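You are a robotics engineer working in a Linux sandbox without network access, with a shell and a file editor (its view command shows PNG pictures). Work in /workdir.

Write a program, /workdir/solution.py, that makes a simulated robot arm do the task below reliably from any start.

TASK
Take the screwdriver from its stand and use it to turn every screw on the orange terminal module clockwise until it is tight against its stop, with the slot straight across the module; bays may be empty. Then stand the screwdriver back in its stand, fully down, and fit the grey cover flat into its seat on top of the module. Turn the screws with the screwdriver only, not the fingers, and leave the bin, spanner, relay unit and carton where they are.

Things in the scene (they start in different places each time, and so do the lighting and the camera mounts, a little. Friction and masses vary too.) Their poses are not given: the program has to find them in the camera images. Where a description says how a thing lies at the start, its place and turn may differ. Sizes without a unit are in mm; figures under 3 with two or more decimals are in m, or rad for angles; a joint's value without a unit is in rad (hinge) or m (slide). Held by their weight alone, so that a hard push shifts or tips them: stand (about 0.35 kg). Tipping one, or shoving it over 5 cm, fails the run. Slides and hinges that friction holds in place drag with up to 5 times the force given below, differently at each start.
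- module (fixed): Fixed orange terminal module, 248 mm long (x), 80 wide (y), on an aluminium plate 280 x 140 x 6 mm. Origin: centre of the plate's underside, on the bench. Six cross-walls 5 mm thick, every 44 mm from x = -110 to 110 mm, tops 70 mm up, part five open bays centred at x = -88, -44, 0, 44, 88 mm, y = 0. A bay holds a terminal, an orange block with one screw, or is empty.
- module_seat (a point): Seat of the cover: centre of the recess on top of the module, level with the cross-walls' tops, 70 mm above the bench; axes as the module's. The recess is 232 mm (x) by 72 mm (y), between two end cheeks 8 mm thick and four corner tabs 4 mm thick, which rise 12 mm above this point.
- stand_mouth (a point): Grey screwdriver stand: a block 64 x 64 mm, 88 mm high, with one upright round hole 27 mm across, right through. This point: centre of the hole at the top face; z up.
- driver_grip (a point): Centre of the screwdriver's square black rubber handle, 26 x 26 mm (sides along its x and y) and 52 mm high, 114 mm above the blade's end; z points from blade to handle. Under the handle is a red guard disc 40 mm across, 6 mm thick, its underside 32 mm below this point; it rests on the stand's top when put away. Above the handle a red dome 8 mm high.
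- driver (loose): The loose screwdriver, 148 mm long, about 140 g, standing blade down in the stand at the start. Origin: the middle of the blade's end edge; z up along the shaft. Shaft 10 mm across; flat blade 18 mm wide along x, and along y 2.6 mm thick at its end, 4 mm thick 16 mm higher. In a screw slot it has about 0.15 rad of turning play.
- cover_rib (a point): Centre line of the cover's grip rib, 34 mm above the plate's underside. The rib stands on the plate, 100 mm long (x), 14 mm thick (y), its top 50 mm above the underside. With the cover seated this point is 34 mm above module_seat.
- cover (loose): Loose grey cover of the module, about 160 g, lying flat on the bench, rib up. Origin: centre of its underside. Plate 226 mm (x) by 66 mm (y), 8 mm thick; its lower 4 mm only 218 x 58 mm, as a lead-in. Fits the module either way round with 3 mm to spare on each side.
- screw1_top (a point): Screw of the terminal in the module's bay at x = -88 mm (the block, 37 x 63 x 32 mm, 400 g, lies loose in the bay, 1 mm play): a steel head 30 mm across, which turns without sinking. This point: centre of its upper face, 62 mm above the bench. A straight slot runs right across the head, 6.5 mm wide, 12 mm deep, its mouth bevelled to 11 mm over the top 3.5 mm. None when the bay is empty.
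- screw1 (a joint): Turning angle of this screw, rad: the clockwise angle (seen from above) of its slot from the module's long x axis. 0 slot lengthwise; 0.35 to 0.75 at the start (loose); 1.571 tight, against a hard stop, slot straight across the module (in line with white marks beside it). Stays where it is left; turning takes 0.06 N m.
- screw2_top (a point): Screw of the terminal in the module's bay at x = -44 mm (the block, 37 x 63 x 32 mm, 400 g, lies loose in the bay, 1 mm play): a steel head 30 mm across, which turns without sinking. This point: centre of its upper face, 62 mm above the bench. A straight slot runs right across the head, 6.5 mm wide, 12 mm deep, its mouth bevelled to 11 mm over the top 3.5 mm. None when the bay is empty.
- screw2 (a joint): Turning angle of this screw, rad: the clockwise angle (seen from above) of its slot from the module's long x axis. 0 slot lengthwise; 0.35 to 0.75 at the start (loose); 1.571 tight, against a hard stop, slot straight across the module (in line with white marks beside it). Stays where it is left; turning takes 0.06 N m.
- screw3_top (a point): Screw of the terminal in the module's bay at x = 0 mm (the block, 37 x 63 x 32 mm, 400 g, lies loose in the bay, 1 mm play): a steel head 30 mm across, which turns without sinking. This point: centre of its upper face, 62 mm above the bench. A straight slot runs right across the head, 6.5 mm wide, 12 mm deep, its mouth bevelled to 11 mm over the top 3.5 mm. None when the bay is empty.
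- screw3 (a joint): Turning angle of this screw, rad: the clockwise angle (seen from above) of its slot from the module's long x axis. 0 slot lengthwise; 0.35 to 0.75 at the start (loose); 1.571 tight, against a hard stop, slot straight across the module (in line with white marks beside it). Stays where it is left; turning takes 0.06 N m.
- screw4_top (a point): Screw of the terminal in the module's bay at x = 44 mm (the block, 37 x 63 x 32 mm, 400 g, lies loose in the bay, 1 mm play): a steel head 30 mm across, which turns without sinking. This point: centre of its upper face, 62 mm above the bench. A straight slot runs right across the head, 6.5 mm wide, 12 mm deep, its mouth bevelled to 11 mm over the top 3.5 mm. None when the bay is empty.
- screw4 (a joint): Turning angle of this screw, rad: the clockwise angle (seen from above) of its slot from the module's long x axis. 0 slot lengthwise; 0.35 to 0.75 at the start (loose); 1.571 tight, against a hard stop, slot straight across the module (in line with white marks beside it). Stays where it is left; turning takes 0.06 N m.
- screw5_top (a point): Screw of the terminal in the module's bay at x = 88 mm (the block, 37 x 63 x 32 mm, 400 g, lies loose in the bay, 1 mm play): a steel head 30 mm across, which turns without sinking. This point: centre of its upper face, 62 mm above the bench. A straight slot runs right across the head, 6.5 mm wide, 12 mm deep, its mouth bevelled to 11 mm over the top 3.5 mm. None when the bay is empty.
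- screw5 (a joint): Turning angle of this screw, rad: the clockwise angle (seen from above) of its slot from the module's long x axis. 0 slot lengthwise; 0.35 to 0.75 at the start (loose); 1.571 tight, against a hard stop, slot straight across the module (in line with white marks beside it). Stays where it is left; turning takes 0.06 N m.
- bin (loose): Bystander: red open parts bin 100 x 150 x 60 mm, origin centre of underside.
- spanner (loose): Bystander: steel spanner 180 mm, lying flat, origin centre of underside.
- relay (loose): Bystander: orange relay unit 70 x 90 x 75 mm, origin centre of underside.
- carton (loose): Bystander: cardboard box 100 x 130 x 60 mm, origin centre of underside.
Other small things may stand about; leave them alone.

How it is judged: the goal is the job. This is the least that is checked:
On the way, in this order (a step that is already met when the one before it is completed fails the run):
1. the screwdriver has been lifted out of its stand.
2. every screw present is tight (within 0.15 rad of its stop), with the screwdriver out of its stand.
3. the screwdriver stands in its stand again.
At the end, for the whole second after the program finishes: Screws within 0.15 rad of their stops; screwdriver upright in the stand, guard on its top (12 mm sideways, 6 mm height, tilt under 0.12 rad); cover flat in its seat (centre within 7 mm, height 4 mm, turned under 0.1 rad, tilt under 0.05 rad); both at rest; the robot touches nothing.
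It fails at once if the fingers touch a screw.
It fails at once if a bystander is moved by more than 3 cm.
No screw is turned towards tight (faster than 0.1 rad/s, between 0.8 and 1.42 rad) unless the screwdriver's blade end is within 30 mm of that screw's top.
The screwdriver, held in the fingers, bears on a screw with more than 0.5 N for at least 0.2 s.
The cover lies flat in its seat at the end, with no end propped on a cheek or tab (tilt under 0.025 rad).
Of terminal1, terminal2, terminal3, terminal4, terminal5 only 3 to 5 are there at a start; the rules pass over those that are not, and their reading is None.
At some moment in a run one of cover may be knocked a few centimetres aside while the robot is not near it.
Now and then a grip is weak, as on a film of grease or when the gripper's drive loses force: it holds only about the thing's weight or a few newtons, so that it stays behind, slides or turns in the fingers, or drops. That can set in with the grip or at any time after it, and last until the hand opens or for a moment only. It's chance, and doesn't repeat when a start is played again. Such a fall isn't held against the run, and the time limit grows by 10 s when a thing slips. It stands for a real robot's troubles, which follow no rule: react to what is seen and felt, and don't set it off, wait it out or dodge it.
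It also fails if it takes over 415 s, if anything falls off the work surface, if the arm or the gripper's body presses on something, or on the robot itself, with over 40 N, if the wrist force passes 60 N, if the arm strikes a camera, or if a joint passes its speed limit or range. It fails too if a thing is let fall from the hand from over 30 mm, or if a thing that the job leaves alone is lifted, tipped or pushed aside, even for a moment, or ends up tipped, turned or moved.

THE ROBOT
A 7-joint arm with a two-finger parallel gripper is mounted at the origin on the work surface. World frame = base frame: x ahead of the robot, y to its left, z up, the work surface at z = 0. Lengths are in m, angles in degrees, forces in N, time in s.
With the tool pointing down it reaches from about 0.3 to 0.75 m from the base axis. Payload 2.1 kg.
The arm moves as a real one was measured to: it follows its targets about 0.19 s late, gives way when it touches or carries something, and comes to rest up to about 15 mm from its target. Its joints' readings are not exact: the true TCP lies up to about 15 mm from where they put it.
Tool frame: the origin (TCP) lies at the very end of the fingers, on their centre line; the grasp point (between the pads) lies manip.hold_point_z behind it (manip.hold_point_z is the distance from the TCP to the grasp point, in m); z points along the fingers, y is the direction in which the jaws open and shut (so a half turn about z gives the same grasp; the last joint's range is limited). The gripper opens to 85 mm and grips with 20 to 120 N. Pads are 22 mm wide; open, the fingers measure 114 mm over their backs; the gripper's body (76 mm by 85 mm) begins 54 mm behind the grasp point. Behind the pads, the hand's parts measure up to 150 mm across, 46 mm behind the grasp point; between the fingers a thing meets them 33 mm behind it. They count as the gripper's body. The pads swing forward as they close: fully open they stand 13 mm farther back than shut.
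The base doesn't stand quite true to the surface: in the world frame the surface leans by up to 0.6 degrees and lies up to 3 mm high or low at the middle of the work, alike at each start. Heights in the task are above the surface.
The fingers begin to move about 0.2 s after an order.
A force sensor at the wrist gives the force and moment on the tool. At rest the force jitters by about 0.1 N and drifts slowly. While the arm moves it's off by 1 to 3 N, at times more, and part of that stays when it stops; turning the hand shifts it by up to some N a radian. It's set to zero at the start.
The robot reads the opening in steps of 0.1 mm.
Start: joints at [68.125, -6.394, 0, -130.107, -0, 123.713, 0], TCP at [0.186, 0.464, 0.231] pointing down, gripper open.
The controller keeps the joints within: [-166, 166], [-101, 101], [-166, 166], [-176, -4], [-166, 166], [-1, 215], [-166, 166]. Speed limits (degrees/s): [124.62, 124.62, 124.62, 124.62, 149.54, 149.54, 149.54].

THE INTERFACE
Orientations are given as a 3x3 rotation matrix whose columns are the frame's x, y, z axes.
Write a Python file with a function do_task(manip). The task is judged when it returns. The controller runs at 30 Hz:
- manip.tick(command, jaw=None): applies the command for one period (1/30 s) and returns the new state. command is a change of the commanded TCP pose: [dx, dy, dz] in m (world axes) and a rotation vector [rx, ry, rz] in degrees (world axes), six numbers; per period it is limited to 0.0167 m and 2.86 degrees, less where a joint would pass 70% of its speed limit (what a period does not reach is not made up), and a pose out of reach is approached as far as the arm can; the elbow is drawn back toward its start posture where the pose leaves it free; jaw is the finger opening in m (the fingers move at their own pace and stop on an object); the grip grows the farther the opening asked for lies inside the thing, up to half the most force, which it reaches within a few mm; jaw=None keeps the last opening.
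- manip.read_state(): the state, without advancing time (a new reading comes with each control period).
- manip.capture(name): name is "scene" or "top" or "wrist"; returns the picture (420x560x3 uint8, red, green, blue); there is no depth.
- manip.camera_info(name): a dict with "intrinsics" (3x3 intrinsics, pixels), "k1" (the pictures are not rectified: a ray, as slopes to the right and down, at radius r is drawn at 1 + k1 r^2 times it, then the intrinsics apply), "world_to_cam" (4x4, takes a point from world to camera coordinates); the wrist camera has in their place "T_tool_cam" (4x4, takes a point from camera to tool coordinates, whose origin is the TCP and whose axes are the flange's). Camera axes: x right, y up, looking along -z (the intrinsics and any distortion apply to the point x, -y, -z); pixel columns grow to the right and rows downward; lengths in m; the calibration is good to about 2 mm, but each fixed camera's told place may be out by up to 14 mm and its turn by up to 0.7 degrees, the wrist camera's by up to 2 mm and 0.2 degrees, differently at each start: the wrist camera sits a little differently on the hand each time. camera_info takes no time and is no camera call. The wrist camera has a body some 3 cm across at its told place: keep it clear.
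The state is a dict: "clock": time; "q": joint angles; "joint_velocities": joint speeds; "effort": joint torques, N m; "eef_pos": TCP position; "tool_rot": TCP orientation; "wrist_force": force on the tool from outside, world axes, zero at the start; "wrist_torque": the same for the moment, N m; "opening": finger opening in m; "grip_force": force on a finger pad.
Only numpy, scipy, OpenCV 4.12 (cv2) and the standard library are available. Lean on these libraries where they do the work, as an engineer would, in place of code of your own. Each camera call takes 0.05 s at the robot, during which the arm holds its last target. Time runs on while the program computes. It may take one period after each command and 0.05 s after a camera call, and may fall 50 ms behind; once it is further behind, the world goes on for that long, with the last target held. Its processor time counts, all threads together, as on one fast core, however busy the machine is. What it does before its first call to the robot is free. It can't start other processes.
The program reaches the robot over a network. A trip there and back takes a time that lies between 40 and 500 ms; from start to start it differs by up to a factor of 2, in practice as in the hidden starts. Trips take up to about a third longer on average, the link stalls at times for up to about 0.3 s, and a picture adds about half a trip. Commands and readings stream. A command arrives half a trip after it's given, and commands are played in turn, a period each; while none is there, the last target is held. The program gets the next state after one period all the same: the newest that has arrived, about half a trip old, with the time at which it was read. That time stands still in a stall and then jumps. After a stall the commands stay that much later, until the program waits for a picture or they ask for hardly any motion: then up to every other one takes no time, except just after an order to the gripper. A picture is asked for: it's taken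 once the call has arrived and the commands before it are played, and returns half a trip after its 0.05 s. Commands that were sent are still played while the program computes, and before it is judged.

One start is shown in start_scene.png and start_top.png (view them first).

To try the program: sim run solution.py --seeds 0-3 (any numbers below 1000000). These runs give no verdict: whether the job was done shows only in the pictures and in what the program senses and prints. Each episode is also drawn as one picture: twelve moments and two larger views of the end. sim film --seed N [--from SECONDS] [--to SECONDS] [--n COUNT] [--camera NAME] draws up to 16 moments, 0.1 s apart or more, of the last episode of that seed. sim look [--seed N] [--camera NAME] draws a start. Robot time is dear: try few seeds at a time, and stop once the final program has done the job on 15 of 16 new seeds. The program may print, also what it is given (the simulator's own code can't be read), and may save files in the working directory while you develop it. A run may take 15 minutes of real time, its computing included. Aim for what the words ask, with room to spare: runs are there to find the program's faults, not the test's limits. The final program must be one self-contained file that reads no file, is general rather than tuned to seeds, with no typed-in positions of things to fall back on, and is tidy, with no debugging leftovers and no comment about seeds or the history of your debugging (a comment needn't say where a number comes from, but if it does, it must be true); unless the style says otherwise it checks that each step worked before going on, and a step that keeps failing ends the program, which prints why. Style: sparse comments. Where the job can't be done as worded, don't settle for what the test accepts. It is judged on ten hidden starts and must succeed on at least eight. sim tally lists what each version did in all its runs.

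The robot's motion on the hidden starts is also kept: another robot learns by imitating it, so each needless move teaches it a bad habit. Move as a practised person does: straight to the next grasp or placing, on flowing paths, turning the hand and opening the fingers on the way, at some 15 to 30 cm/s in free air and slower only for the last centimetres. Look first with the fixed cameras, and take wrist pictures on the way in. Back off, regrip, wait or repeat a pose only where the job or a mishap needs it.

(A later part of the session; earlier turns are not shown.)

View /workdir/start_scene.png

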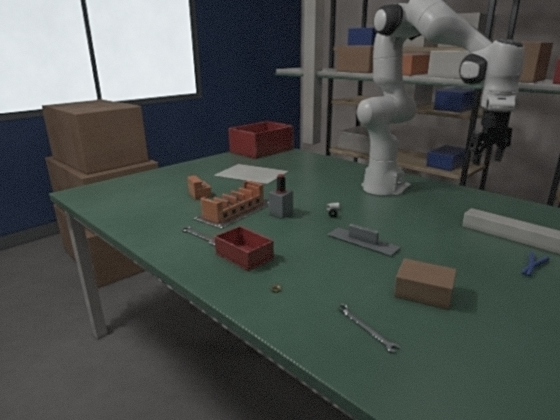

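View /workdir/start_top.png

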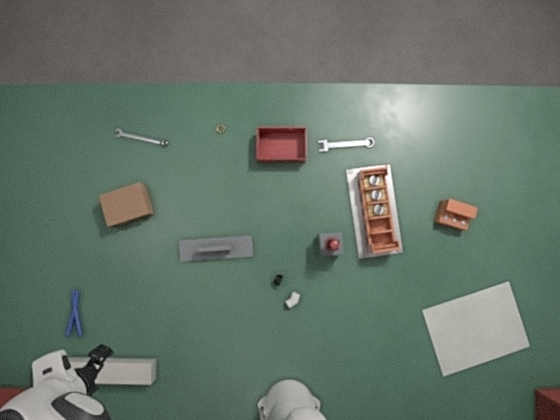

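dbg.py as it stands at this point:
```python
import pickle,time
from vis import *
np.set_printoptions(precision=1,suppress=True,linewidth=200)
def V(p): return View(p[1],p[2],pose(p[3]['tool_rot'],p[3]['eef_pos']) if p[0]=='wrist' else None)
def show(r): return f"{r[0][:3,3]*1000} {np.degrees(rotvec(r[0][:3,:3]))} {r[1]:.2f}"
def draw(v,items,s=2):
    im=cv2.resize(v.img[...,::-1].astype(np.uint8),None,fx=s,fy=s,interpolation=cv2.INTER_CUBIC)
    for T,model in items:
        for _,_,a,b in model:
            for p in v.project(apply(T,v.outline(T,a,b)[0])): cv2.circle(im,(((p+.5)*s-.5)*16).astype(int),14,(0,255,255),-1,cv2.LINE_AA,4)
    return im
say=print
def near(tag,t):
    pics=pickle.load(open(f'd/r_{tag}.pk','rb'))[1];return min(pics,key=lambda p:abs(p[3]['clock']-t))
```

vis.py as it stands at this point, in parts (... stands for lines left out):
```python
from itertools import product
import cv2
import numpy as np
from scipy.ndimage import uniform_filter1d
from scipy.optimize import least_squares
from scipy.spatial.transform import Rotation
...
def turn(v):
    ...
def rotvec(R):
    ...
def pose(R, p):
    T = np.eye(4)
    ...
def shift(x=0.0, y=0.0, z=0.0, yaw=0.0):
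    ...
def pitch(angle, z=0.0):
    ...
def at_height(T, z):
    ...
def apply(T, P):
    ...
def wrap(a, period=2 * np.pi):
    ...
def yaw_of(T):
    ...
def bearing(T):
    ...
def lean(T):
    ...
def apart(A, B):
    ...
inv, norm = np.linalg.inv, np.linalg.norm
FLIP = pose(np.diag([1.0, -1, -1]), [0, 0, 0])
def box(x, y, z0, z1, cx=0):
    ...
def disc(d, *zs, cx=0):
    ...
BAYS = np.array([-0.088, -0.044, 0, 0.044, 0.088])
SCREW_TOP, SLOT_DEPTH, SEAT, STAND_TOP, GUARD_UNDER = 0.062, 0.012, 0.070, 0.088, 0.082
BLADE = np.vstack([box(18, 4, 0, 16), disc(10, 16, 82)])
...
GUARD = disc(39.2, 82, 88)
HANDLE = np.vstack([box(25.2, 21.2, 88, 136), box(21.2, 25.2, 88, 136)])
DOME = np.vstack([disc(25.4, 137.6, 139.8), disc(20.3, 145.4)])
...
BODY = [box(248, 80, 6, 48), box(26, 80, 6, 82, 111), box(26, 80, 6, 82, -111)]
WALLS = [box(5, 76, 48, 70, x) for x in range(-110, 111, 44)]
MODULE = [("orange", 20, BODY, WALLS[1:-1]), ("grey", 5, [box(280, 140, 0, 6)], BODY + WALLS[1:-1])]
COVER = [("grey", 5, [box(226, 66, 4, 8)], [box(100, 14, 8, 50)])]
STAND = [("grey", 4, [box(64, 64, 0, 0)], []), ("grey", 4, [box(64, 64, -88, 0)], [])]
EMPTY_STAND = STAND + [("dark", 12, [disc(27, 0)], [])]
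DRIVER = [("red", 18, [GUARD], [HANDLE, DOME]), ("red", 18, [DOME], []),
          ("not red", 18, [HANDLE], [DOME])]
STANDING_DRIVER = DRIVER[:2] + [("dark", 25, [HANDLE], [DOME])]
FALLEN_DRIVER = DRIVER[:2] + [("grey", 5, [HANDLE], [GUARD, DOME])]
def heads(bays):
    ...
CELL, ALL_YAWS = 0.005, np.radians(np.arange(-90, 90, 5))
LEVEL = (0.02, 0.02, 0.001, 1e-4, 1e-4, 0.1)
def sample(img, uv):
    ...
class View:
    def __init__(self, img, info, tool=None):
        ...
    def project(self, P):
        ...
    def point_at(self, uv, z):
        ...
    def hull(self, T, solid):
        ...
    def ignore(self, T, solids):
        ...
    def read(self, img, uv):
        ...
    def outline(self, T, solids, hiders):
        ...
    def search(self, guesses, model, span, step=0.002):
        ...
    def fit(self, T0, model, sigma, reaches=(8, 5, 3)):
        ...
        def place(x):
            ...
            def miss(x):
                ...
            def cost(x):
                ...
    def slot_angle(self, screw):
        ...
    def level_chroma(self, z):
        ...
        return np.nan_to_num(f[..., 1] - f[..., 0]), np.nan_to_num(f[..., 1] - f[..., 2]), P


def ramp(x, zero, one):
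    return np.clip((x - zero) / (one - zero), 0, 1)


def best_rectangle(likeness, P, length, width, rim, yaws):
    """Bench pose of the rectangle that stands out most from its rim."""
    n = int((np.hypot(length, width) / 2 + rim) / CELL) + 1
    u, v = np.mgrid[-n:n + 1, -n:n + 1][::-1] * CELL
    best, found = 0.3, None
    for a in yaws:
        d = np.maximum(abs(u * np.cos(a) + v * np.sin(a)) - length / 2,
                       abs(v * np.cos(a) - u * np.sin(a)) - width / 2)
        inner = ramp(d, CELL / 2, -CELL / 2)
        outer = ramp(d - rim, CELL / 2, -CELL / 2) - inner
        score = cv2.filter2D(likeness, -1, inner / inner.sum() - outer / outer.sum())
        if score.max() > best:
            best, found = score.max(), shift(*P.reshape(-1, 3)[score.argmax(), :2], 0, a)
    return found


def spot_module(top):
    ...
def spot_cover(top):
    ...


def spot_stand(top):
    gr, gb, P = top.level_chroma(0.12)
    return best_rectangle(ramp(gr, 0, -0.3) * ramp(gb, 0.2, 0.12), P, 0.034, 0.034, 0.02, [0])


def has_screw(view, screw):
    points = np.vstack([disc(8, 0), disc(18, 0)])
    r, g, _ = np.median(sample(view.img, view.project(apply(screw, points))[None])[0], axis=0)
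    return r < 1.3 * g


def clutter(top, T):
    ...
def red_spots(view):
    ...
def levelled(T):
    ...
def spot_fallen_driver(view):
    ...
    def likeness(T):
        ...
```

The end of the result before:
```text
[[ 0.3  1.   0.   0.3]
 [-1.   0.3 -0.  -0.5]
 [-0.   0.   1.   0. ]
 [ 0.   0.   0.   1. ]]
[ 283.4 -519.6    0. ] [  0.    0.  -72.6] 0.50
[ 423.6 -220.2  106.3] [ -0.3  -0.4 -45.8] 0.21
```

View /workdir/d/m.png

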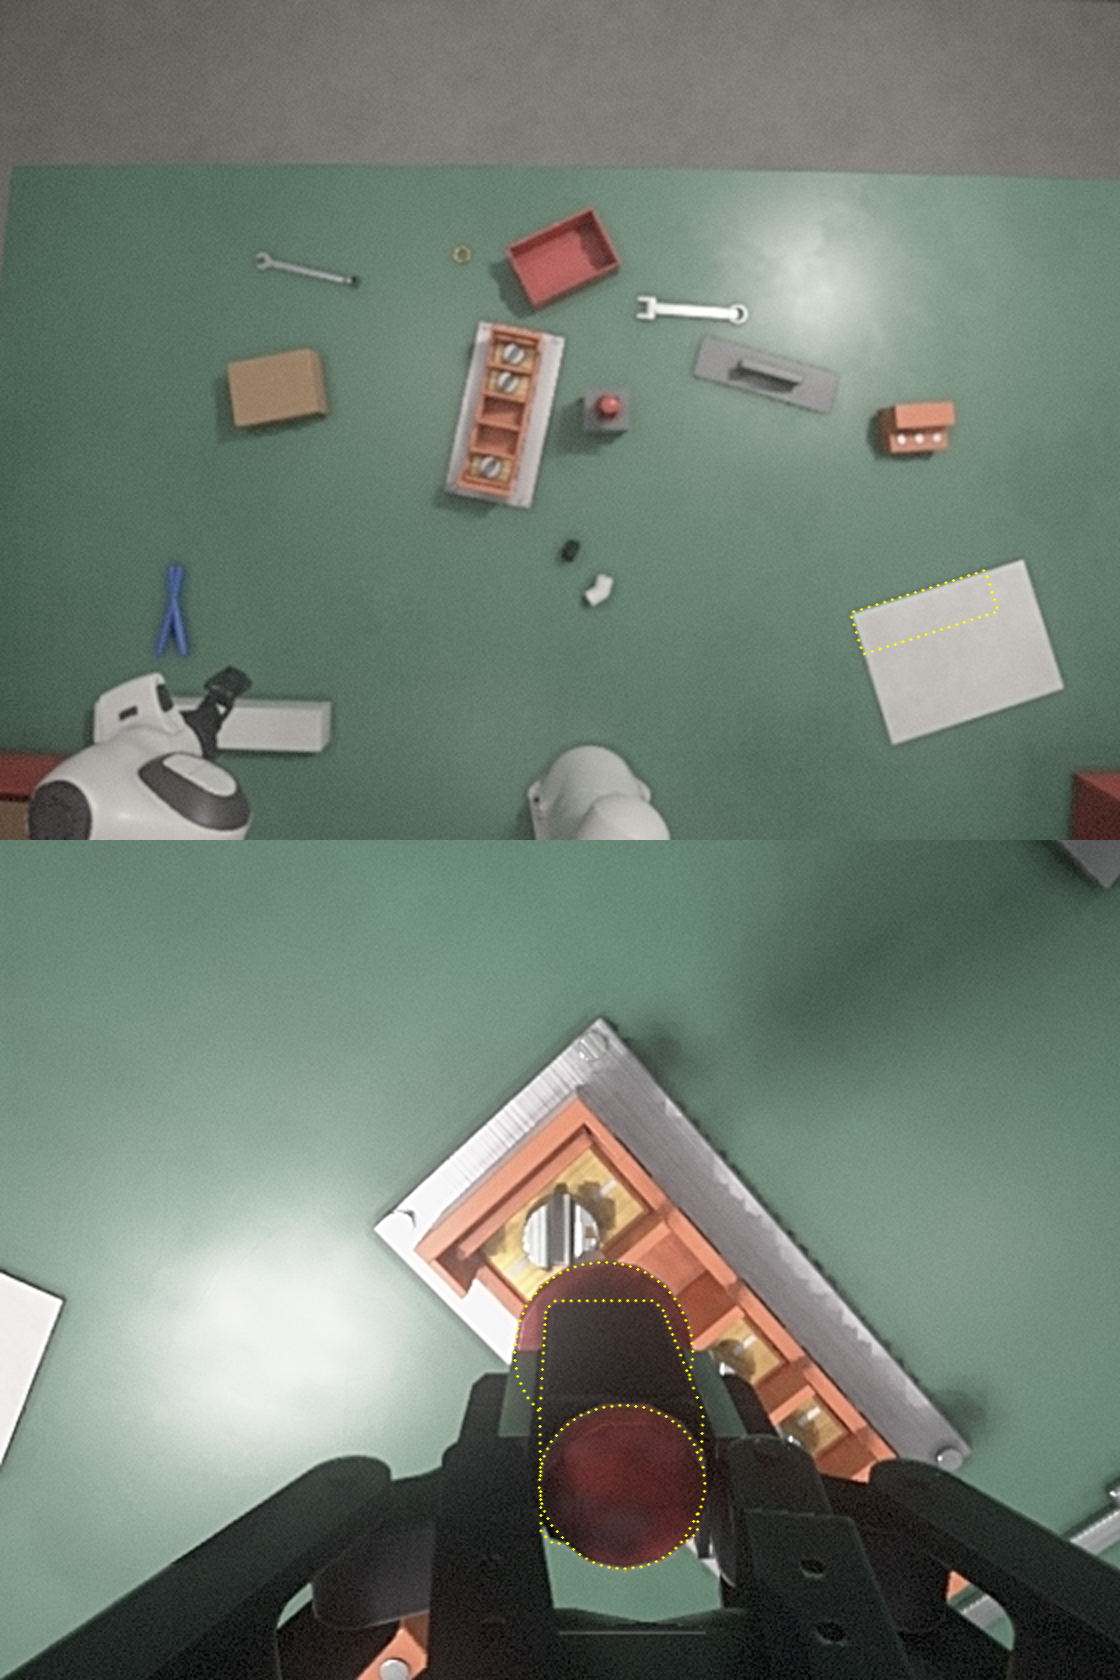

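```bash
cd /workdir && sim look --seed 500 --camera top; ls -la pics | tail -5; python3 -c "
import cv2,glob
for f in glob.glob('pics/look*'): print(f,cv2.imread(f).shape)"
```

```text
picture: /workdir/pics/look_9.png
-rw-r--r-- 1 agent agent  323276 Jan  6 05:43 look_6.png
-rw-r--r-- 1 agent agent  328103 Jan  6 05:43 look_7.png
-rw-r--r-- 1 agent agent  315383 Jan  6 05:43 look_8.png
-rw-r--r-- 1 agent agent  324208 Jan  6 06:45 look_9.png
-rw-r--r-- 1 agent agent 1361672 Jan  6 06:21 part_0_3.png
pics/look_5.png (420, 560, 3)
pics/look_8.png (420, 560, 3)
pics/look_9.png (420, 560, 3)
pics/look_4.png (420, 560, 3)
pics/look_3.png (420, 560, 3)
pics/look_6.png (420, 560, 3)
pics/look_7.png (420, 560, 3)
pics/look_1.png (420, 560, 3)
pics/look_2.png (420, 560, 3)
```

```bash
cd /workdir && mkdir -p d/tops && time (for s in $(seq 500 559); do f=$(sim look --seed $s --camera top | awk '{print $2}'); mv $f d/tops/$s.png; done); ls d/tops | wc -l
cat > t2.py <<'E'
from dbg import *
import glob
for f in sorted(glob.glob('d/r_*.pk')):
    p=pickle.load(open(f,'rb'))[1][0];T=inv(p[2]['world_to_cam']);print(f,T[:3,3]*1000,np.degrees(rotvec(T[:3,:3])),np.array(p[2]['intrinsics'])[0],p[2]['k1'])
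E
python3 t2.py
```

```text
60
d/r_0950.pk [ 515.    34.2 1250.1] [  2.4  -3.  -88.4] [394.3   0.  284.1] -0.05121397600963328
d/r_1184.pk [ 495.8   38.5 1237.9] [  3.3  -4.7 -91.1] [394.3   0.  284.1] -0.05121397600963328
d/r_1509.pk [ 480.    29.8 1249.3] [  5.   -4.2 -91.1] [394.3   0.  284.1] -0.05121397600963328
d/r_1752.pk [ 477.    16.8 1234.1] [  5.9  -4.2 -88.1] [394.3   0.  284.1] -0.05121397600963328
d/r_2067.pk [ 487.7   19.2 1262.4] [  4.9  -3.4 -90.2] [394.3   0.  284.1] -0.05121397600963328
d/r_2108.pk [ 515.3   31.9 1252.3] [  2.3  -4.6 -88.7] [394.3   0.  284.1] -0.05121397600963328
d/r_3400.pk [ 511.4   26.9 1262. ] [  3.4  -2.7 -88.6] [394.3   0.  284.1] -0.05121397600963328
d/r_3567.pk [ 488.7    6.  1254.7] [  5.6  -3.7 -91.2] [394.3   0.  284.1] -0.05121397600963328
d/r_3586.pk [ 518.4   42.3 1240.4] [  3.   -2.2 -89. ] [394.3   0.  284.1] -0.05121397600963328
d/r_3657.pk [ 522.5   14.9 1259.2] [  2.5  -2.3 -88.6] [394.3   0.  284.1] -0.05121397600963328
d/r_4764.pk [ 508.2   16.6 1233.8] [  4.2  -4.1 -90.7] [394.3   0.  284.1] -0.05121397600963328
d/r_5007.pk [ 519.2   14.5 1245.8] [  3.5  -3.6 -89.2] [394.3   0.  284.1] -0.05121397600963328
d/r_5297.pk [ 496.9   30.5 1259.9] [  4.4  -3.3 -88.9] [394.3   0.  284.1] -0.05121397600963328
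d/r_5777.pk [ 499.2   37.  1241.6] [  3.7  -4.5 -89.9] [394.3   0.  284.1] -0.05121397600963328
d/r_6017.pk [ 520.    27.1 1261.3] [  4.2  -3.3 -90.6] [394.3   0.  284.1] -0.05121397600963328
d/r_6206.pk [ 500.5   31.3 1257.2] [  4.7  -4.8 -91.6] [394.3   0.  284.1] -0.05121397600963328
d/r_8409.pk [ 484.1   16.4 1246.8] [  5.7  -3.8 -89.5] [394.3   0.  284.1] -0.05121397600963328
d/r_9811.pk [ 498.3   42.4 1265.1] [  3.6  -5.4 -89.2] [394.3   0.  284.1] -0.05121397600963328

real	3m6.700s
user	0m2.394s
sys	0m0.636s
```

```bash
cd /workdir && python3 - <<'E'
s=open('vis.py').read()
a=s.index('def best_rectangle');b=s.index('def has_screw')
s=s[:a]+'''def rectangles(likeness, P, length, width, rim, yaws):
    """Bench poses of rectangles that stand out from their rim on every side, best first."""
    n = int((np.hypot(length, width) / 2 + rim) / CELL) + 1
    x, y = np.mgrid[-n:n + 1, -n:n + 1][::-1] * CELL
    scores = []
    for a in yaws:
        u, v = x * np.cos(a) + y * np.sin(a), y * np.cos(a) - x * np.sin(a)
        d = np.maximum(abs(u) - length / 2, abs(v) - width / 2)
        inner = ramp(d, CELL / 2, -CELL / 2)
        outer = ramp(d - rim, CELL / 2, -CELL / 2) - inner
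        scores.append(cv2.filter2D(likeness, -1, inner / inner.sum() - outer / outer.sum()))
    score, yaw = np.max(scores, 0), np.argmax(scores, 0)
    for _ in range(4):
        k = np.unravel_index(score.argmax(), score.shape)
        if score[k] > 0.3:
            yield shift(*P[k][:2], 0, yaws[yaw[k]])
        score[norm(P - P[k], axis=2) < 0.1] = 0


def spot_module(top):
    gr, gb, P = top.level_chroma(0.065)
    for T in rectangles(ramp(gr, 0, -0.2) * ramp(gb, 0.05, 0.15), P, 0.248, 0.08, 0.02, ALL_YAWS):
        return top.fit(T, MODULE, LEVEL, (4, 3))[0]


def spot_cover(top):
    gr, _, P = top.level_chroma(0.008)
    grey = ramp(gr, 0.16, 0.04) * ramp(gr, -0.15, -0.07)
    x, y = np.meshgrid(np.arange(-0.04, 0.041, 0.004), np.arange(-0.024, 0.025, 0.003))
    best, found = 0.7, None
    for T in rectangles(grey, P, 0.226, 0.066, 0.015, ALL_YAWS):
        T, share = top.fit(T, COVER, LEVEL, (4, 3))
        across = sample(top.img[..., 1], top.project(apply(T, np.dstack([x, y, 0 * x + 0.02])))).mean(1)
        rib = np.ptp(across) / across.mean()
        say('   cand', T[:2, 3] * 1e3, share, rib)
        if share + min(rib, 0.25) > best:
            best, found = share + min(rib, 0.25), T
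    return found


def spot_stand(top):
    gr, gb, P = top.level_chroma(0.12)
    return next(rectangles(ramp(gr, 0, -0.3) * ramp(gb, 0.2, 0.12), P, 0.034, 0.034, 0.02, [0]), None)


'''+s[b:]
s=s.replace("stand out from their rim on every side, best","stand out from their rim, best")
open('vis.py','w').write(s)
E
cat > t3.py <<'E'
from dbg import *
import glob,vis
log=[]
vis.say=lambda *a: log.append('(%.2f %.2f)'%a[2:])
info=near('5297',0)[2]
items=[(f,cv2.imread(f)[...,::-1].copy(),info) for f in sorted(glob.glob('d/tops/*.png'))]
for f in sorted(glob.glob('d/r_*.pk')):
    for p in pickle.load(open(f,'rb'))[1]:
        if p[0]=='top': items.append((f,p[1],p[2]))
ims=[]
for f,im,i in items:
    v=View(im,i);log.clear();t=time.process_time()
    m,c,s=spot_module(v),spot_cover(v),spot_stand(v)
    bays=[k for k in range(5) if has_screw(v,m@shift(BAYS[k],0,SCREW_TOP))]
    print(f,*log,bays,c is None,'%.2f'%(time.process_time()-t))
    if 'tops' in f:
        d=draw(v,[(m,MODULE[:1])]+([(c,COVER)] if c is not None else []),1)
        cv2.circle(d,v.project(apply(s,[0,0,.12])).astype(int),9,(255,0,0),1)
        for k in bays: cv2.circle(d,v.project(apply(m,[BAYS[k],0,.062])).astype(int),2,(255,0,0),-1)
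        d=d[90:340,100:480].copy();cv2.putText(d,f[-7:-4],(2,15),0,.5,(255,255,255));ims.append(d)
for j in range(3):
    cv2.imwrite(f'd/m{j}.png',np.vstack([np.hstack(ims[j*20+r*4:j*20+r*4+4]) for r in range(5)]))
E
python3 t3.py
```

```text
d/tops/500.png (1.00 0.55) (0.40 0.56) (0.50 0.03) (0.17 0.44) [2, 3, 4] False 0.33
d/tops/501.png (1.00 0.93) (0.50 0.03) (0.41 0.50) (0.43 0.05) [0, 2, 3, 4] False 0.31
d/tops/502.png (0.89 0.46) (0.50 0.02) (0.20 0.50) (0.09 0.58) [0, 1, 2, 3, 4] False 0.32
d/tops/503.png (0.89 0.44) (0.50 0.02) (0.20 0.44) (0.16 0.65) [0, 1, 2, 3, 4] False 0.33
d/tops/504.png (0.78 0.42) (0.50 0.04) (0.20 0.69) (0.42 0.05) [1, 3, 4] False 0.32
d/tops/505.png (1.00 0.71) (0.44 0.59) (0.50 0.02) (0.41 0.55) [0, 1, 2, 3, 4] False 0.33
d/tops/506.png (1.00 0.71) (0.50 0.01) (0.20 0.37) (0.16 0.31) [2, 3, 4] False 0.31
d/tops/507.png (1.00 0.43) (0.50 0.03) (0.41 0.72) (0.44 0.02) [0, 1, 2, 4] False 0.31
d/tops/508.png (1.00 0.58) (0.50 0.02) (0.38 0.53) (0.44 0.05) [0, 1, 2, 3, 4] False 0.31
d/tops/509.png (0.89 0.58) (0.50 0.02) (0.50 0.70) (0.51 0.09) [0, 2, 3] False 0.32
d/tops/510.png (1.00 0.81) (0.50 0.01) (0.50 0.52) (0.30 0.59) [2, 3, 4] False 0.33
d/tops/511.png (1.00 0.71) (0.51 0.05) (0.42 0.47) (0.44 0.13) [0, 1, 2, 3, 4] False 0.31
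d/tops/512.png (1.00 0.61) (0.50 0.01) (0.41 0.49) (0.51 0.04) [0, 1, 3, 4] False 0.31
d/tops/513.png (0.22 0.46) (0.50 0.02) (0.15 0.34) (0.18 0.41) [0, 1, 2, 3, 4] True 0.33
d/tops/514.png (0.67 0.57) (0.40 0.56) (0.28 0.59) (0.50 0.02) [0, 1, 2, 3] False 0.33
d/tops/515.png (0.91 0.97) (0.50 0.01) (0.37 0.77) (0.44 0.02) [1, 3, 4] False 0.32
d/tops/516.png (1.00 0.50) (0.50 0.02) (0.39 0.47) (0.44 0.03) [0, 1, 2, 3, 4] False 0.32
d/tops/517.png (0.50 0.04) (0.80 0.97) (0.24 0.41) (0.30 0.52) [3, 4] False 0.32
d/tops/518.png (0.89 0.71) (0.42 0.55) (0.50 0.03) (0.27 0.15) [0, 1, 2, 3, 4] False 0.22
d/tops/519.png (1.00 0.71) (0.50 0.02) (0.43 0.48) (0.46 0.05) [2, 3, 4] False 0.29
d/tops/520.png (1.00 0.59) (0.50 0.03) (0.43 0.57) (0.24 0.76) [1, 3, 4] False 0.29
d/tops/521.png (1.00 0.25) (0.40 0.53) (0.26 0.53) (0.39 0.31) [0, 1, 3, 4] False 0.32
d/tops/522.png (0.84 0.82) (0.50 0.03) (0.41 0.45) (0.44 0.04) [3, 4] False 0.32
d/tops/523.png (0.89 0.26) (0.39 0.73) (0.54 0.09) (0.37 0.62) [0, 2, 3] False 0.32
d/tops/524.png (0.93 0.88) (0.50 0.02) (0.42 0.61) (0.28 0.59) [0, 1, 2, 3, 4] False 0.32
d/tops/525.png (1.00 0.40) (0.22 0.44) (0.50 0.01) (0.27 0.59) [1, 3, 4] False 0.32
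d/tops/526.png (0.87 0.42) (0.50 0.03) (0.40 0.61) (0.33 0.67) [0, 1, 2, 3, 4] False 0.32
d/tops/527.png (1.00 0.99) (0.50 0.02) (0.43 0.52) (0.49 0.03) [0, 1, 2, 3, 4] False 0.32
d/tops/528.png (1.00 0.60) (0.50 0.04) (0.39 0.70) (0.44 0.04) [3, 4] False 0.32
d/tops/529.png (1.00 0.51) (0.50 0.04) (0.40 0.53) (0.47 0.02) [0, 1, 2, 3, 4] False 0.32
d/tops/530.png (1.00 0.69) (0.50 0.02) (0.41 0.61) (0.20 0.36) [0, 1, 2, 3] False 0.32
d/tops/531.png (1.00 0.77) (0.50 0.03) (0.44 0.44) (0.43 0.02) [0, 1, 4] False 0.32
d/tops/532.png (1.00 0.80) (0.50 0.04) (0.24 0.42) (0.13 0.37) [0, 2, 3] False 0.32
d/tops/533.png (0.89 0.36) (0.38 0.65) (0.15 0.58) (0.50 0.02) [2, 3, 4] False 0.32
d/tops/534.png (0.89 0.51) (0.50 0.02) (0.40 0.56) (0.44 0.05) [0, 3, 4] False 0.33
d/tops/535.png (1.00 0.55) (0.40 0.37) (0.50 0.01) (0.46 0.03) [0, 1, 2, 3, 4] False 0.32
d/tops/536.png (0.87 0.67) (0.16 0.01) (0.41 0.69) (0.42 0.16) [0, 1, 4] False 0.33
d/tops/537.png (1.00 0.34) (0.24 0.50) (0.50 0.03) (0.24 0.58) [0, 1, 2, 3, 4] False 0.32
d/tops/538.png (0.87 0.63) (0.39 0.58) (0.50 0.01) (0.28 0.60) [0, 1, 4] False 0.32
d/tops/539.png (0.91 0.62) (0.50 0.02) (0.20 0.37) (0.44 0.03) [2, 3, 4] False 0.31
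d/tops/540.png (0.89 0.57) (0.50 0.03) (0.41 0.64) (0.46 0.07) [1, 3, 4] False 0.32
d/tops/541.png (1.00 0.51) (0.50 0.07) (0.40 0.51) (0.33 0.43) [0, 1, 2, 3, 4] False 0.32
d/tops/542.png (1.00 0.66) (0.50 0.02) (0.41 0.64) (0.43 0.03) [2, 3, 4] False 0.32
d/tops/543.png (0.89 0.73) (0.50 0.02) (0.47 0.48) (0.44 0.04) [0, 1, 2, 3, 4] False 0.31
d/tops/544.png (1.00 0.45) (0.37 0.56) (0.50 0.03) (0.47 0.03) [0, 1, 2] False 0.31
d/tops/545.png (1.00 0.42) (0.50 0.07) (0.40 0.72) (0.34 0.02) [2, 3, 4] False 0.32
d/tops/546.png (1.00 0.59) (0.24 0.37) (0.43 0.05) (0.40 0.03) [1, 2, 3] False 0.32
d/tops/547.png (1.00 0.34) (0.43 0.63) (0.50 0.01) (0.28 0.67) [2, 3, 4] False 0.33
d/tops/548.png (0.89 0.54) (0.50 0.02) (0.41 0.52) (0.46 0.03) [0, 1, 2, 4] False 0.21
d/tops/549.png (0.89 0.39) (0.38 0.77) (0.15 0.02) (0.44 0.02) [0, 1, 2, 3] False 0.21
d/tops/550.png (1.00 0.52) (0.39 0.76) (0.50 0.03) (0.27 0.82) [0, 1, 2, 3, 4] False 0.21
d/tops/551.png (0.89 0.33) (0.50 0.04) (0.20 0.35) (0.49 0.04) [2, 3, 4] False 0.22
d/tops/552.png (0.87 0.41) (0.50 0.02) (0.41 0.75) (0.43 0.08) [1, 3, 4] False 0.22
d/tops/553.png (1.00 0.40) (0.50 0.02) (0.39 0.66) (0.26 0.69) [0, 2, 3, 4] False 0.22
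d/tops/554.png (0.89 0.51) (0.50 0.03) (0.22 0.33) (0.46 0.11) [0, 1, 2, 3, 4] False 0.21
d/tops/555.png (0.89 0.40) (0.21 0.31) (0.43 0.02) (0.41 0.39) [0, 1, 3, 4] False 0.21
d/tops/556.png (1.00 0.68) (0.50 0.02) (0.41 0.60) (0.30 0.59) [0, 1, 3, 4] False 0.21
d/tops/557.png (1.00 0.41) (0.44 0.49) (0.16 0.35) (0.48 0.09) [0, 1, 2, 3, 4] False 0.21
d/tops/558.png (1.00 0.49) (0.50 0.01) (0.38 0.64) (0.28 0.74) [0, 1, 2, 3] False 0.21
d/tops/559.png (0.96 0.44) (0.39 0.76) (0.26 0.74) (0.47 0.05) [0, 1, 2, 3, 4] False 0.21
d/r_0950.pk (1.00 0.42) (0.51 0.02) (0.41 0.67) (0.28 0.63) [0, 1, 2, 3, 4] False 0.22
d/r_0950.pk (1.00 0.42) (0.51 0.02) (0.43 0.11) (0.35 1.06) [0, 1, 2, 3, 4] False 0.21
d/r_1184.pk (1.00 0.62) (0.50 0.02) (0.41 0.47) (0.50 0.11) [0, 1, 4] False 0.21
d/r_1509.pk (1.00 0.51) (0.50 0.03) (0.22 0.45) (0.44 0.05) [0, 1, 2, 3, 4] False 0.21
d/r_1752.pk (1.00 0.66) (0.51 0.01) (0.43 0.63) (0.43 0.08) [0, 2, 4] False 0.21
d/r_1752.pk (1.00 0.64) (0.51 0.01) (0.34 0.92) (0.35 0.06) [0, 1, 2, 3, 4] False 0.21
d/r_2067.pk (1.00 0.48) (0.50 0.01) (0.24 0.41) (0.43 0.04) [0, 1, 2] False 0.21
d/r_2108.pk (1.00 0.69) (0.39 0.56) (0.17 0.33) (0.40 0.03) [0, 2, 3, 4] False 0.21
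d/r_2108.pk (1.00 0.70) (0.39 0.53) (0.32 0.04) (0.26 0.07) [3, 4] False 0.21
d/r_3400.pk (1.00 0.80) (0.51 0.01) (0.20 0.35) (0.47 0.12) [0, 1, 2, 3, 4] False 0.21
d/r_3567.pk (1.00 0.42) (0.39 0.47) (0.43 0.02) (0.43 0.08) [0, 2, 3, 4] False 0.21
d/r_3567.pk (1.00 0.41) (0.33 1.43) (0.43 0.02) (0.36 1.57) [0, 1, 2, 3, 4] False 0.21
d/r_3586.pk (1.00 0.43) (0.50 0.02) (0.41 0.44) (0.50 0.09) [0, 2, 3] False 0.23
d/r_3586.pk (1.00 0.37) (0.50 0.02) (0.39 0.42) (0.43 0.07) [0, 1, 2, 3] False 0.26
d/r_3657.pk (1.00 0.37) (0.51 0.02) (0.20 0.38) (0.30 0.56) [0, 1, 2, 3] False 0.27
d/r_3657.pk (1.00 0.31) (0.51 0.02) (0.42 0.50) (0.20 0.07) [2, 3, 4] False 0.31
d/r_4764.pk (1.00 0.51) (0.50 0.06) (0.43 0.57) (0.48 0.02) [0, 1, 2, 3, 4] False 0.31
d/r_5007.pk (1.00 0.41) (0.45 0.51) (0.50 0.01) (0.44 0.03) [0, 1, 3, 4] False 0.30
d/r_5297.pk (0.50 0.03) (0.42 0.59) (1.00 0.79) (0.49 0.01) [0, 3, 4] False 0.29
d/r_5777.pk (1.00 0.57) (0.50 0.03) (0.39 0.50) (0.45 0.10) [0, 1, 3] False 0.30
d/r_5777.pk (1.00 0.44) (0.50 0.03) (0.46 0.96) (0.31 0.33) [0, 1, 2, 3, 4] False 0.29
d/r_6017.pk (1.00 0.61) (0.50 0.02) (0.42 0.56) (0.17 0.56) [1, 2, 3, 4] False 0.30
d/r_6017.pk (1.00 0.67) (0.36 0.86) (0.14 0.32) (0.43 0.08) [0, 1, 2, 3, 4] False 0.28
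d/r_6206.pk (0.98 0.92) (0.43 0.61) (0.51 0.03) (0.13 0.36) [0, 1, 2, 3, 4] False 0.28
d/r_6206.pk (0.93 1.04) (0.27 0.28) (0.37 1.18) (0.33 0.97) [0, 1, 2, 3, 4] False 0.25
d/r_8409.pk (1.00 0.72) (0.51 0.01) (0.22 0.43) (0.29 0.41) [0, 1, 2, 3] False 0.22
d/r_9811.pk (1.00 0.47) (0.51 0.02) (0.40 0.47) (0.49 0.04) [0, 1, 2, 3, 4] False 0.22
```

View /workdir/d/m0.png

View /workdir/d/m1.png

View /workdir/d/m2.png

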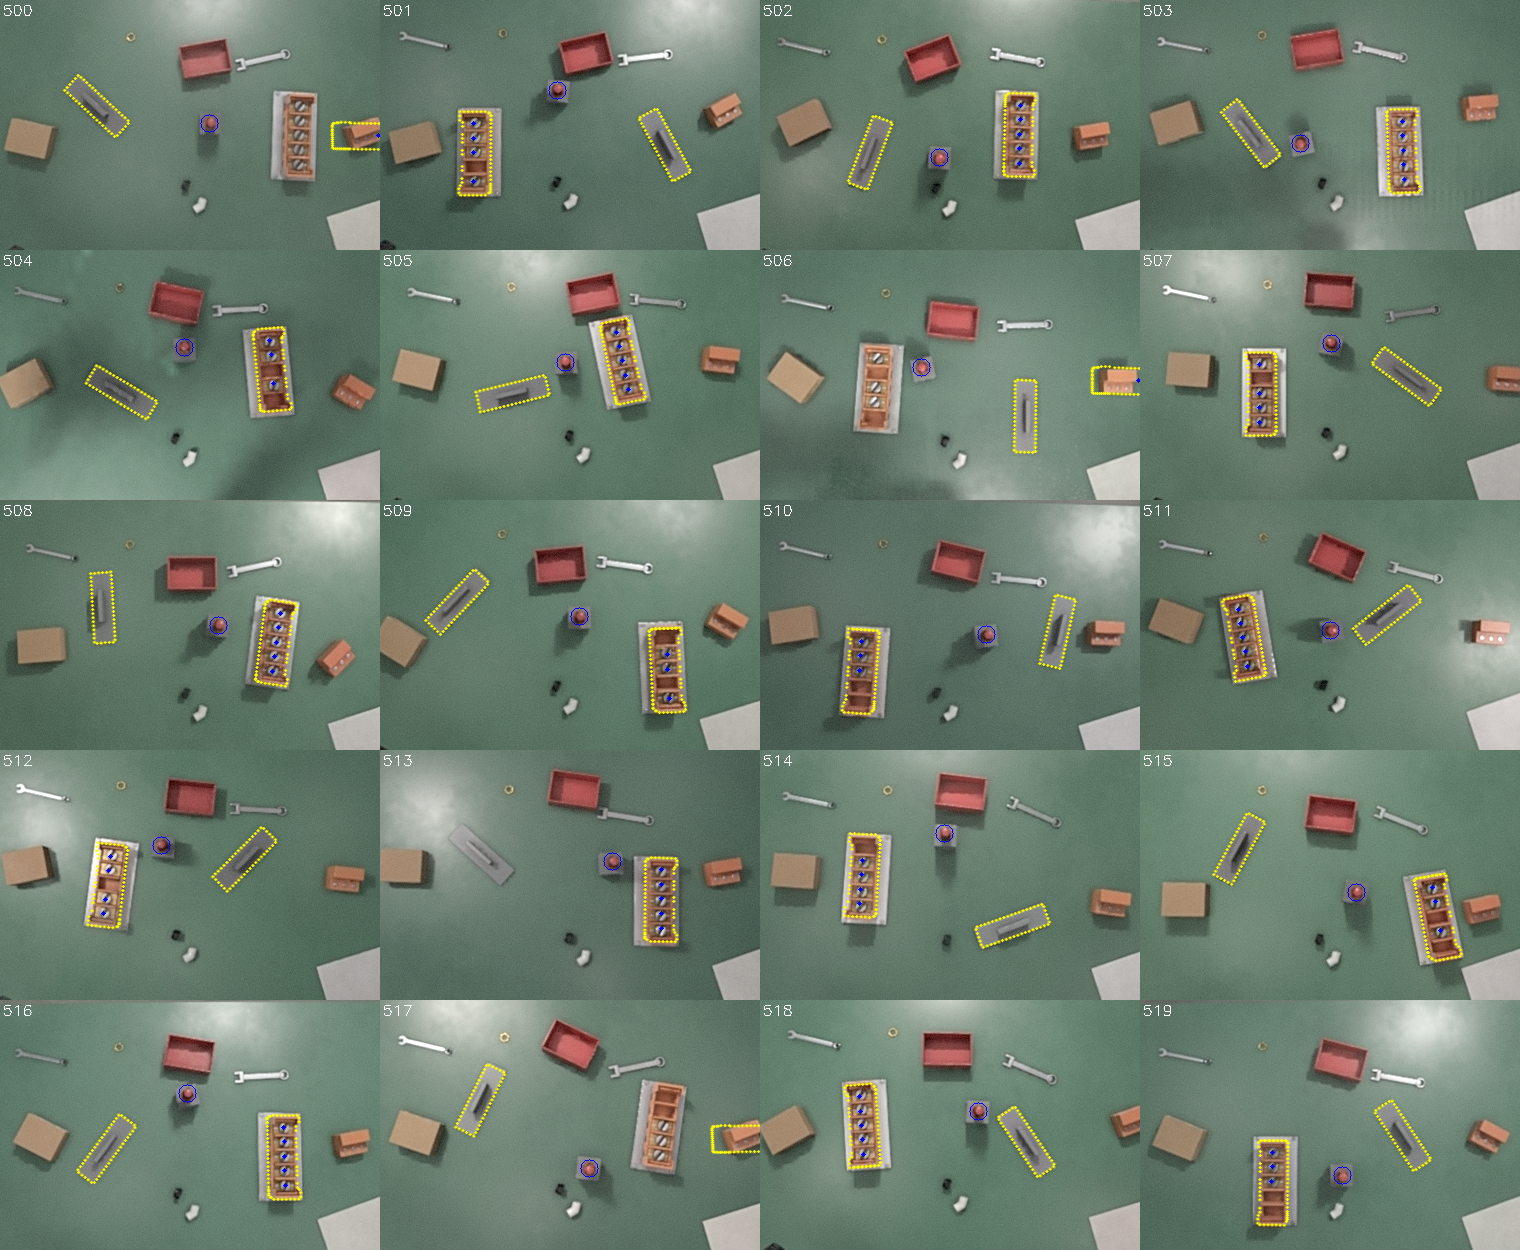

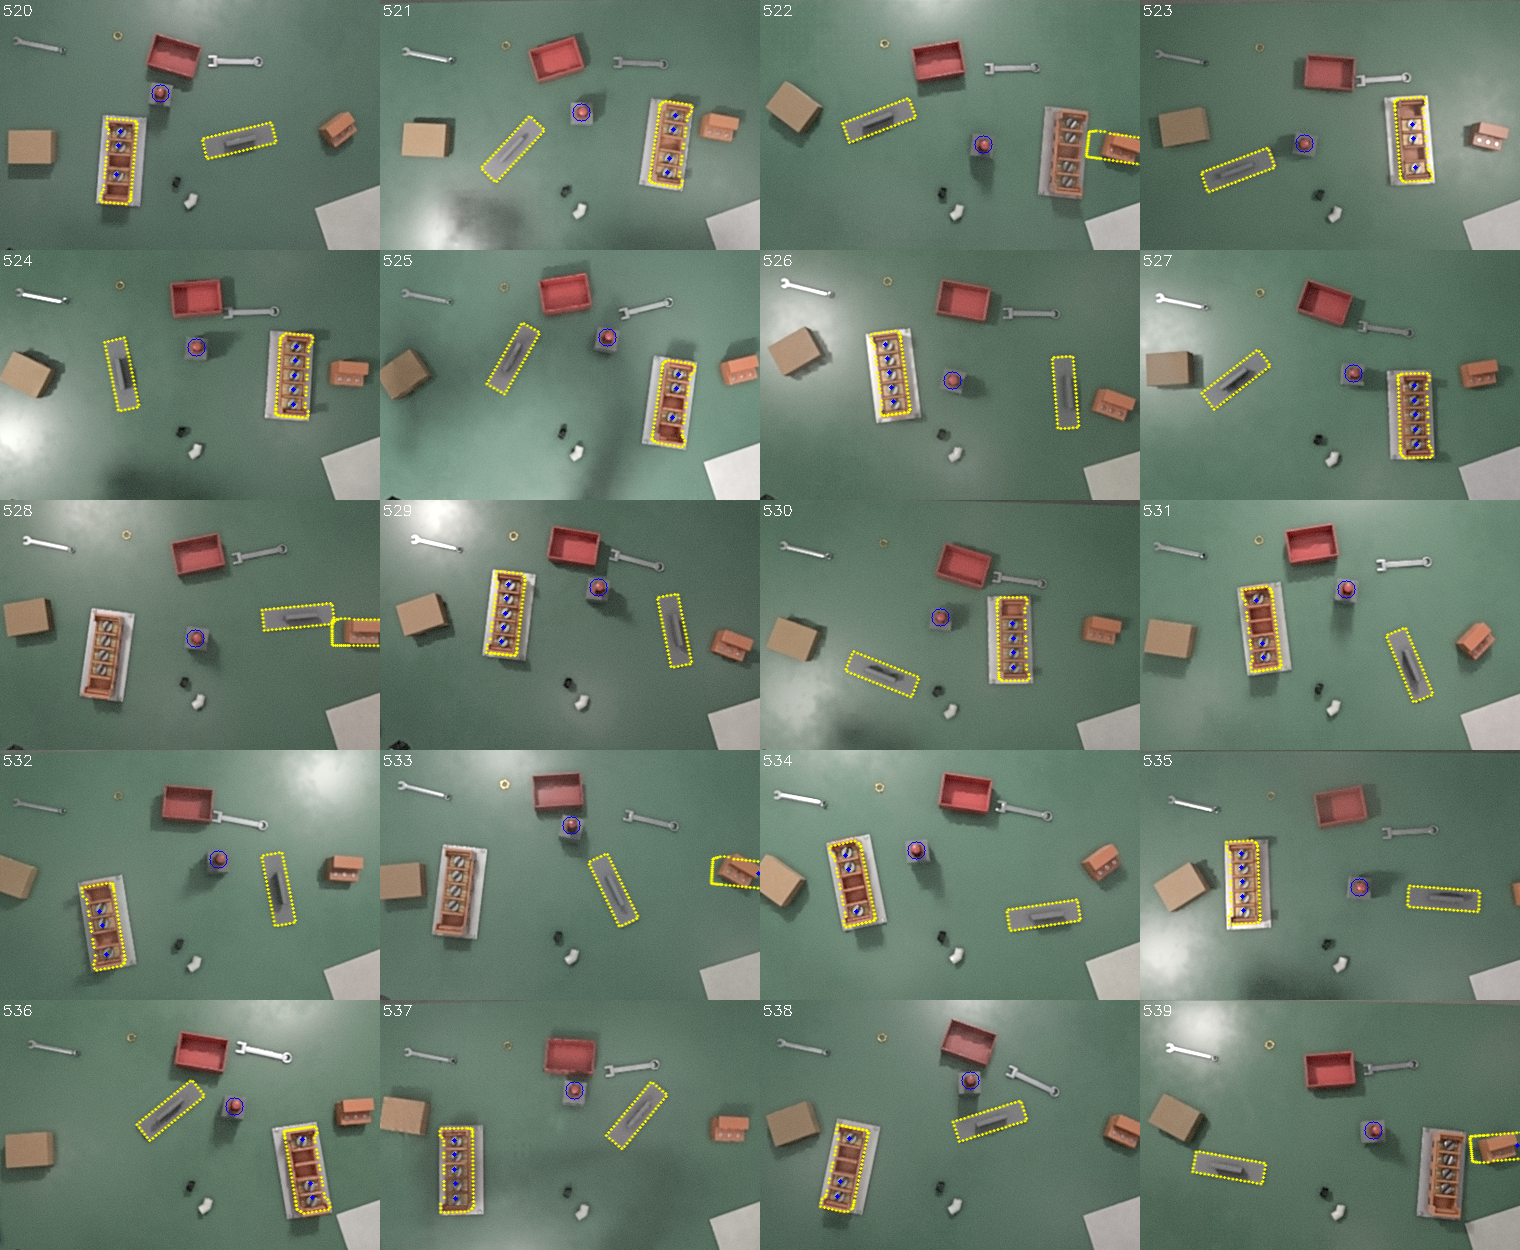

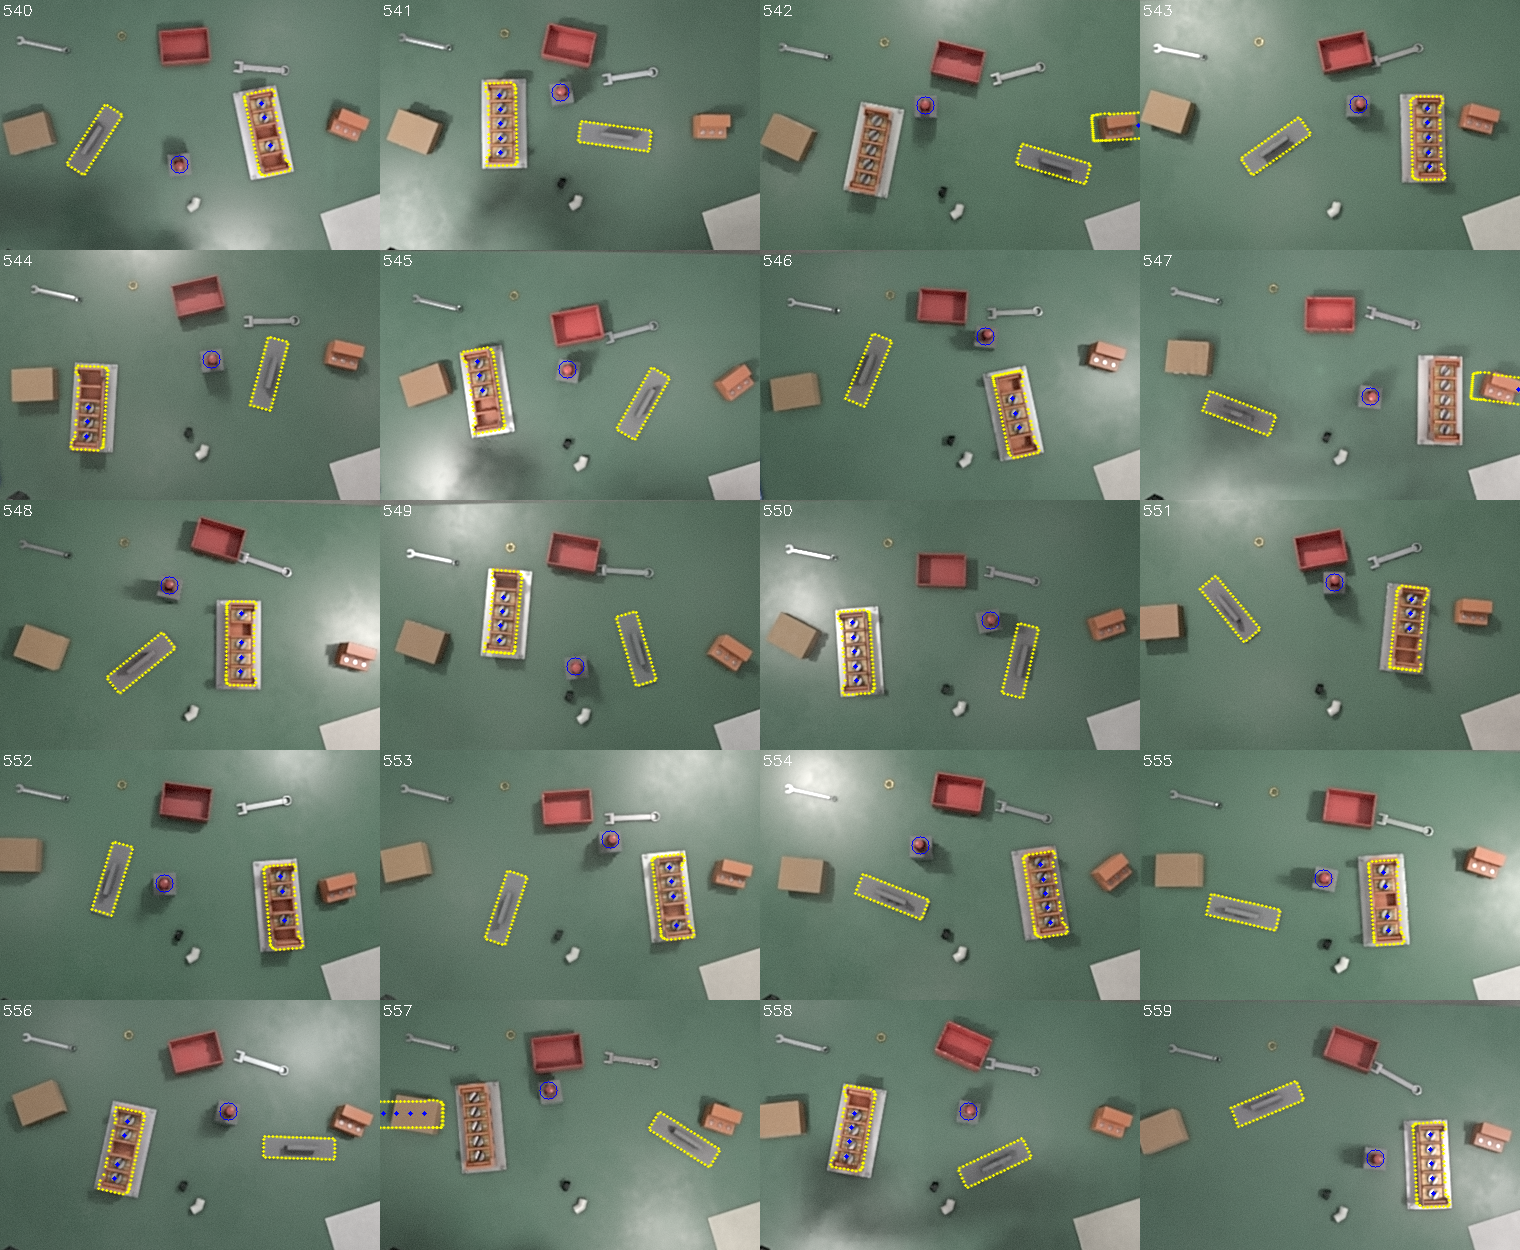

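```bash
cd /workdir && python3 - <<'E'
s=open('vis.py').read()
s=s.replace("inner / inner.sum() - outer / outer.sum()))","inner / inner.sum() - outer / outer.sum(),\n                                   borderType=cv2.BORDER_CONSTANT))")
s=s.replace('''    for T in rectangles(ramp(gr, 0, -0.2) * ramp(gb, 0.05, 0.15), P, 0.248, 0.08, 0.02, ALL_YAWS):
        return top.fit(T, MODULE, LEVEL, (4, 3))[0]
''','''    orange = ramp(gr, 0, -0.2) * ramp(gb, 0.05, 0.15)
    fits = [top.fit(T, MODULE, LEVEL, (4, 3)) for T in rectangles(orange, P, 0.248, 0.08, 0.02, ALL_YAWS)]
    say('', 0, len(fits), *[f[1] for f in fits[:2]])
    return max(fits, key=lambda f: f[1], default=[None])[0]
''')
open('vis.py','w').write(s)
import cv2,numpy as np
ims=[]
for n in (513,521,536,511):
    im=cv2.imread(f'd/tops/{n}.png').astype(np.float32);b,g,r=cv2.split(cv2.GaussianBlur(im,(0,0),.8))
    chans=[im]+[np.dstack([128+5*c]*3) for c in (-cv2.magnitude(r-g,g-b)+10,(r+b)/2-g)]
    ims.append(np.hstack([c[90:340,100:480] for c in chans]))
cv2.imwrite('d/m.png',np.vstack(ims).clip(0,255))
im=cv2.GaussianBlur(cv2.imread('d/tops/513.png'),(0,0),1.5)[...,::-1]
print(im[178,184],im[165,170],im[208,218],im[215,200],im[165,200])
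E
```

View /workdir/d/m.png

```text
[161 159 159] [184 189 182] [123 122 122] [122 137 127] [138 151 141]
[ WARN:0@0.123] global loadsave.cpp:1063 imwrite_ Unsupported depth image for selected encoder is fallbacked to CV_8U.
```

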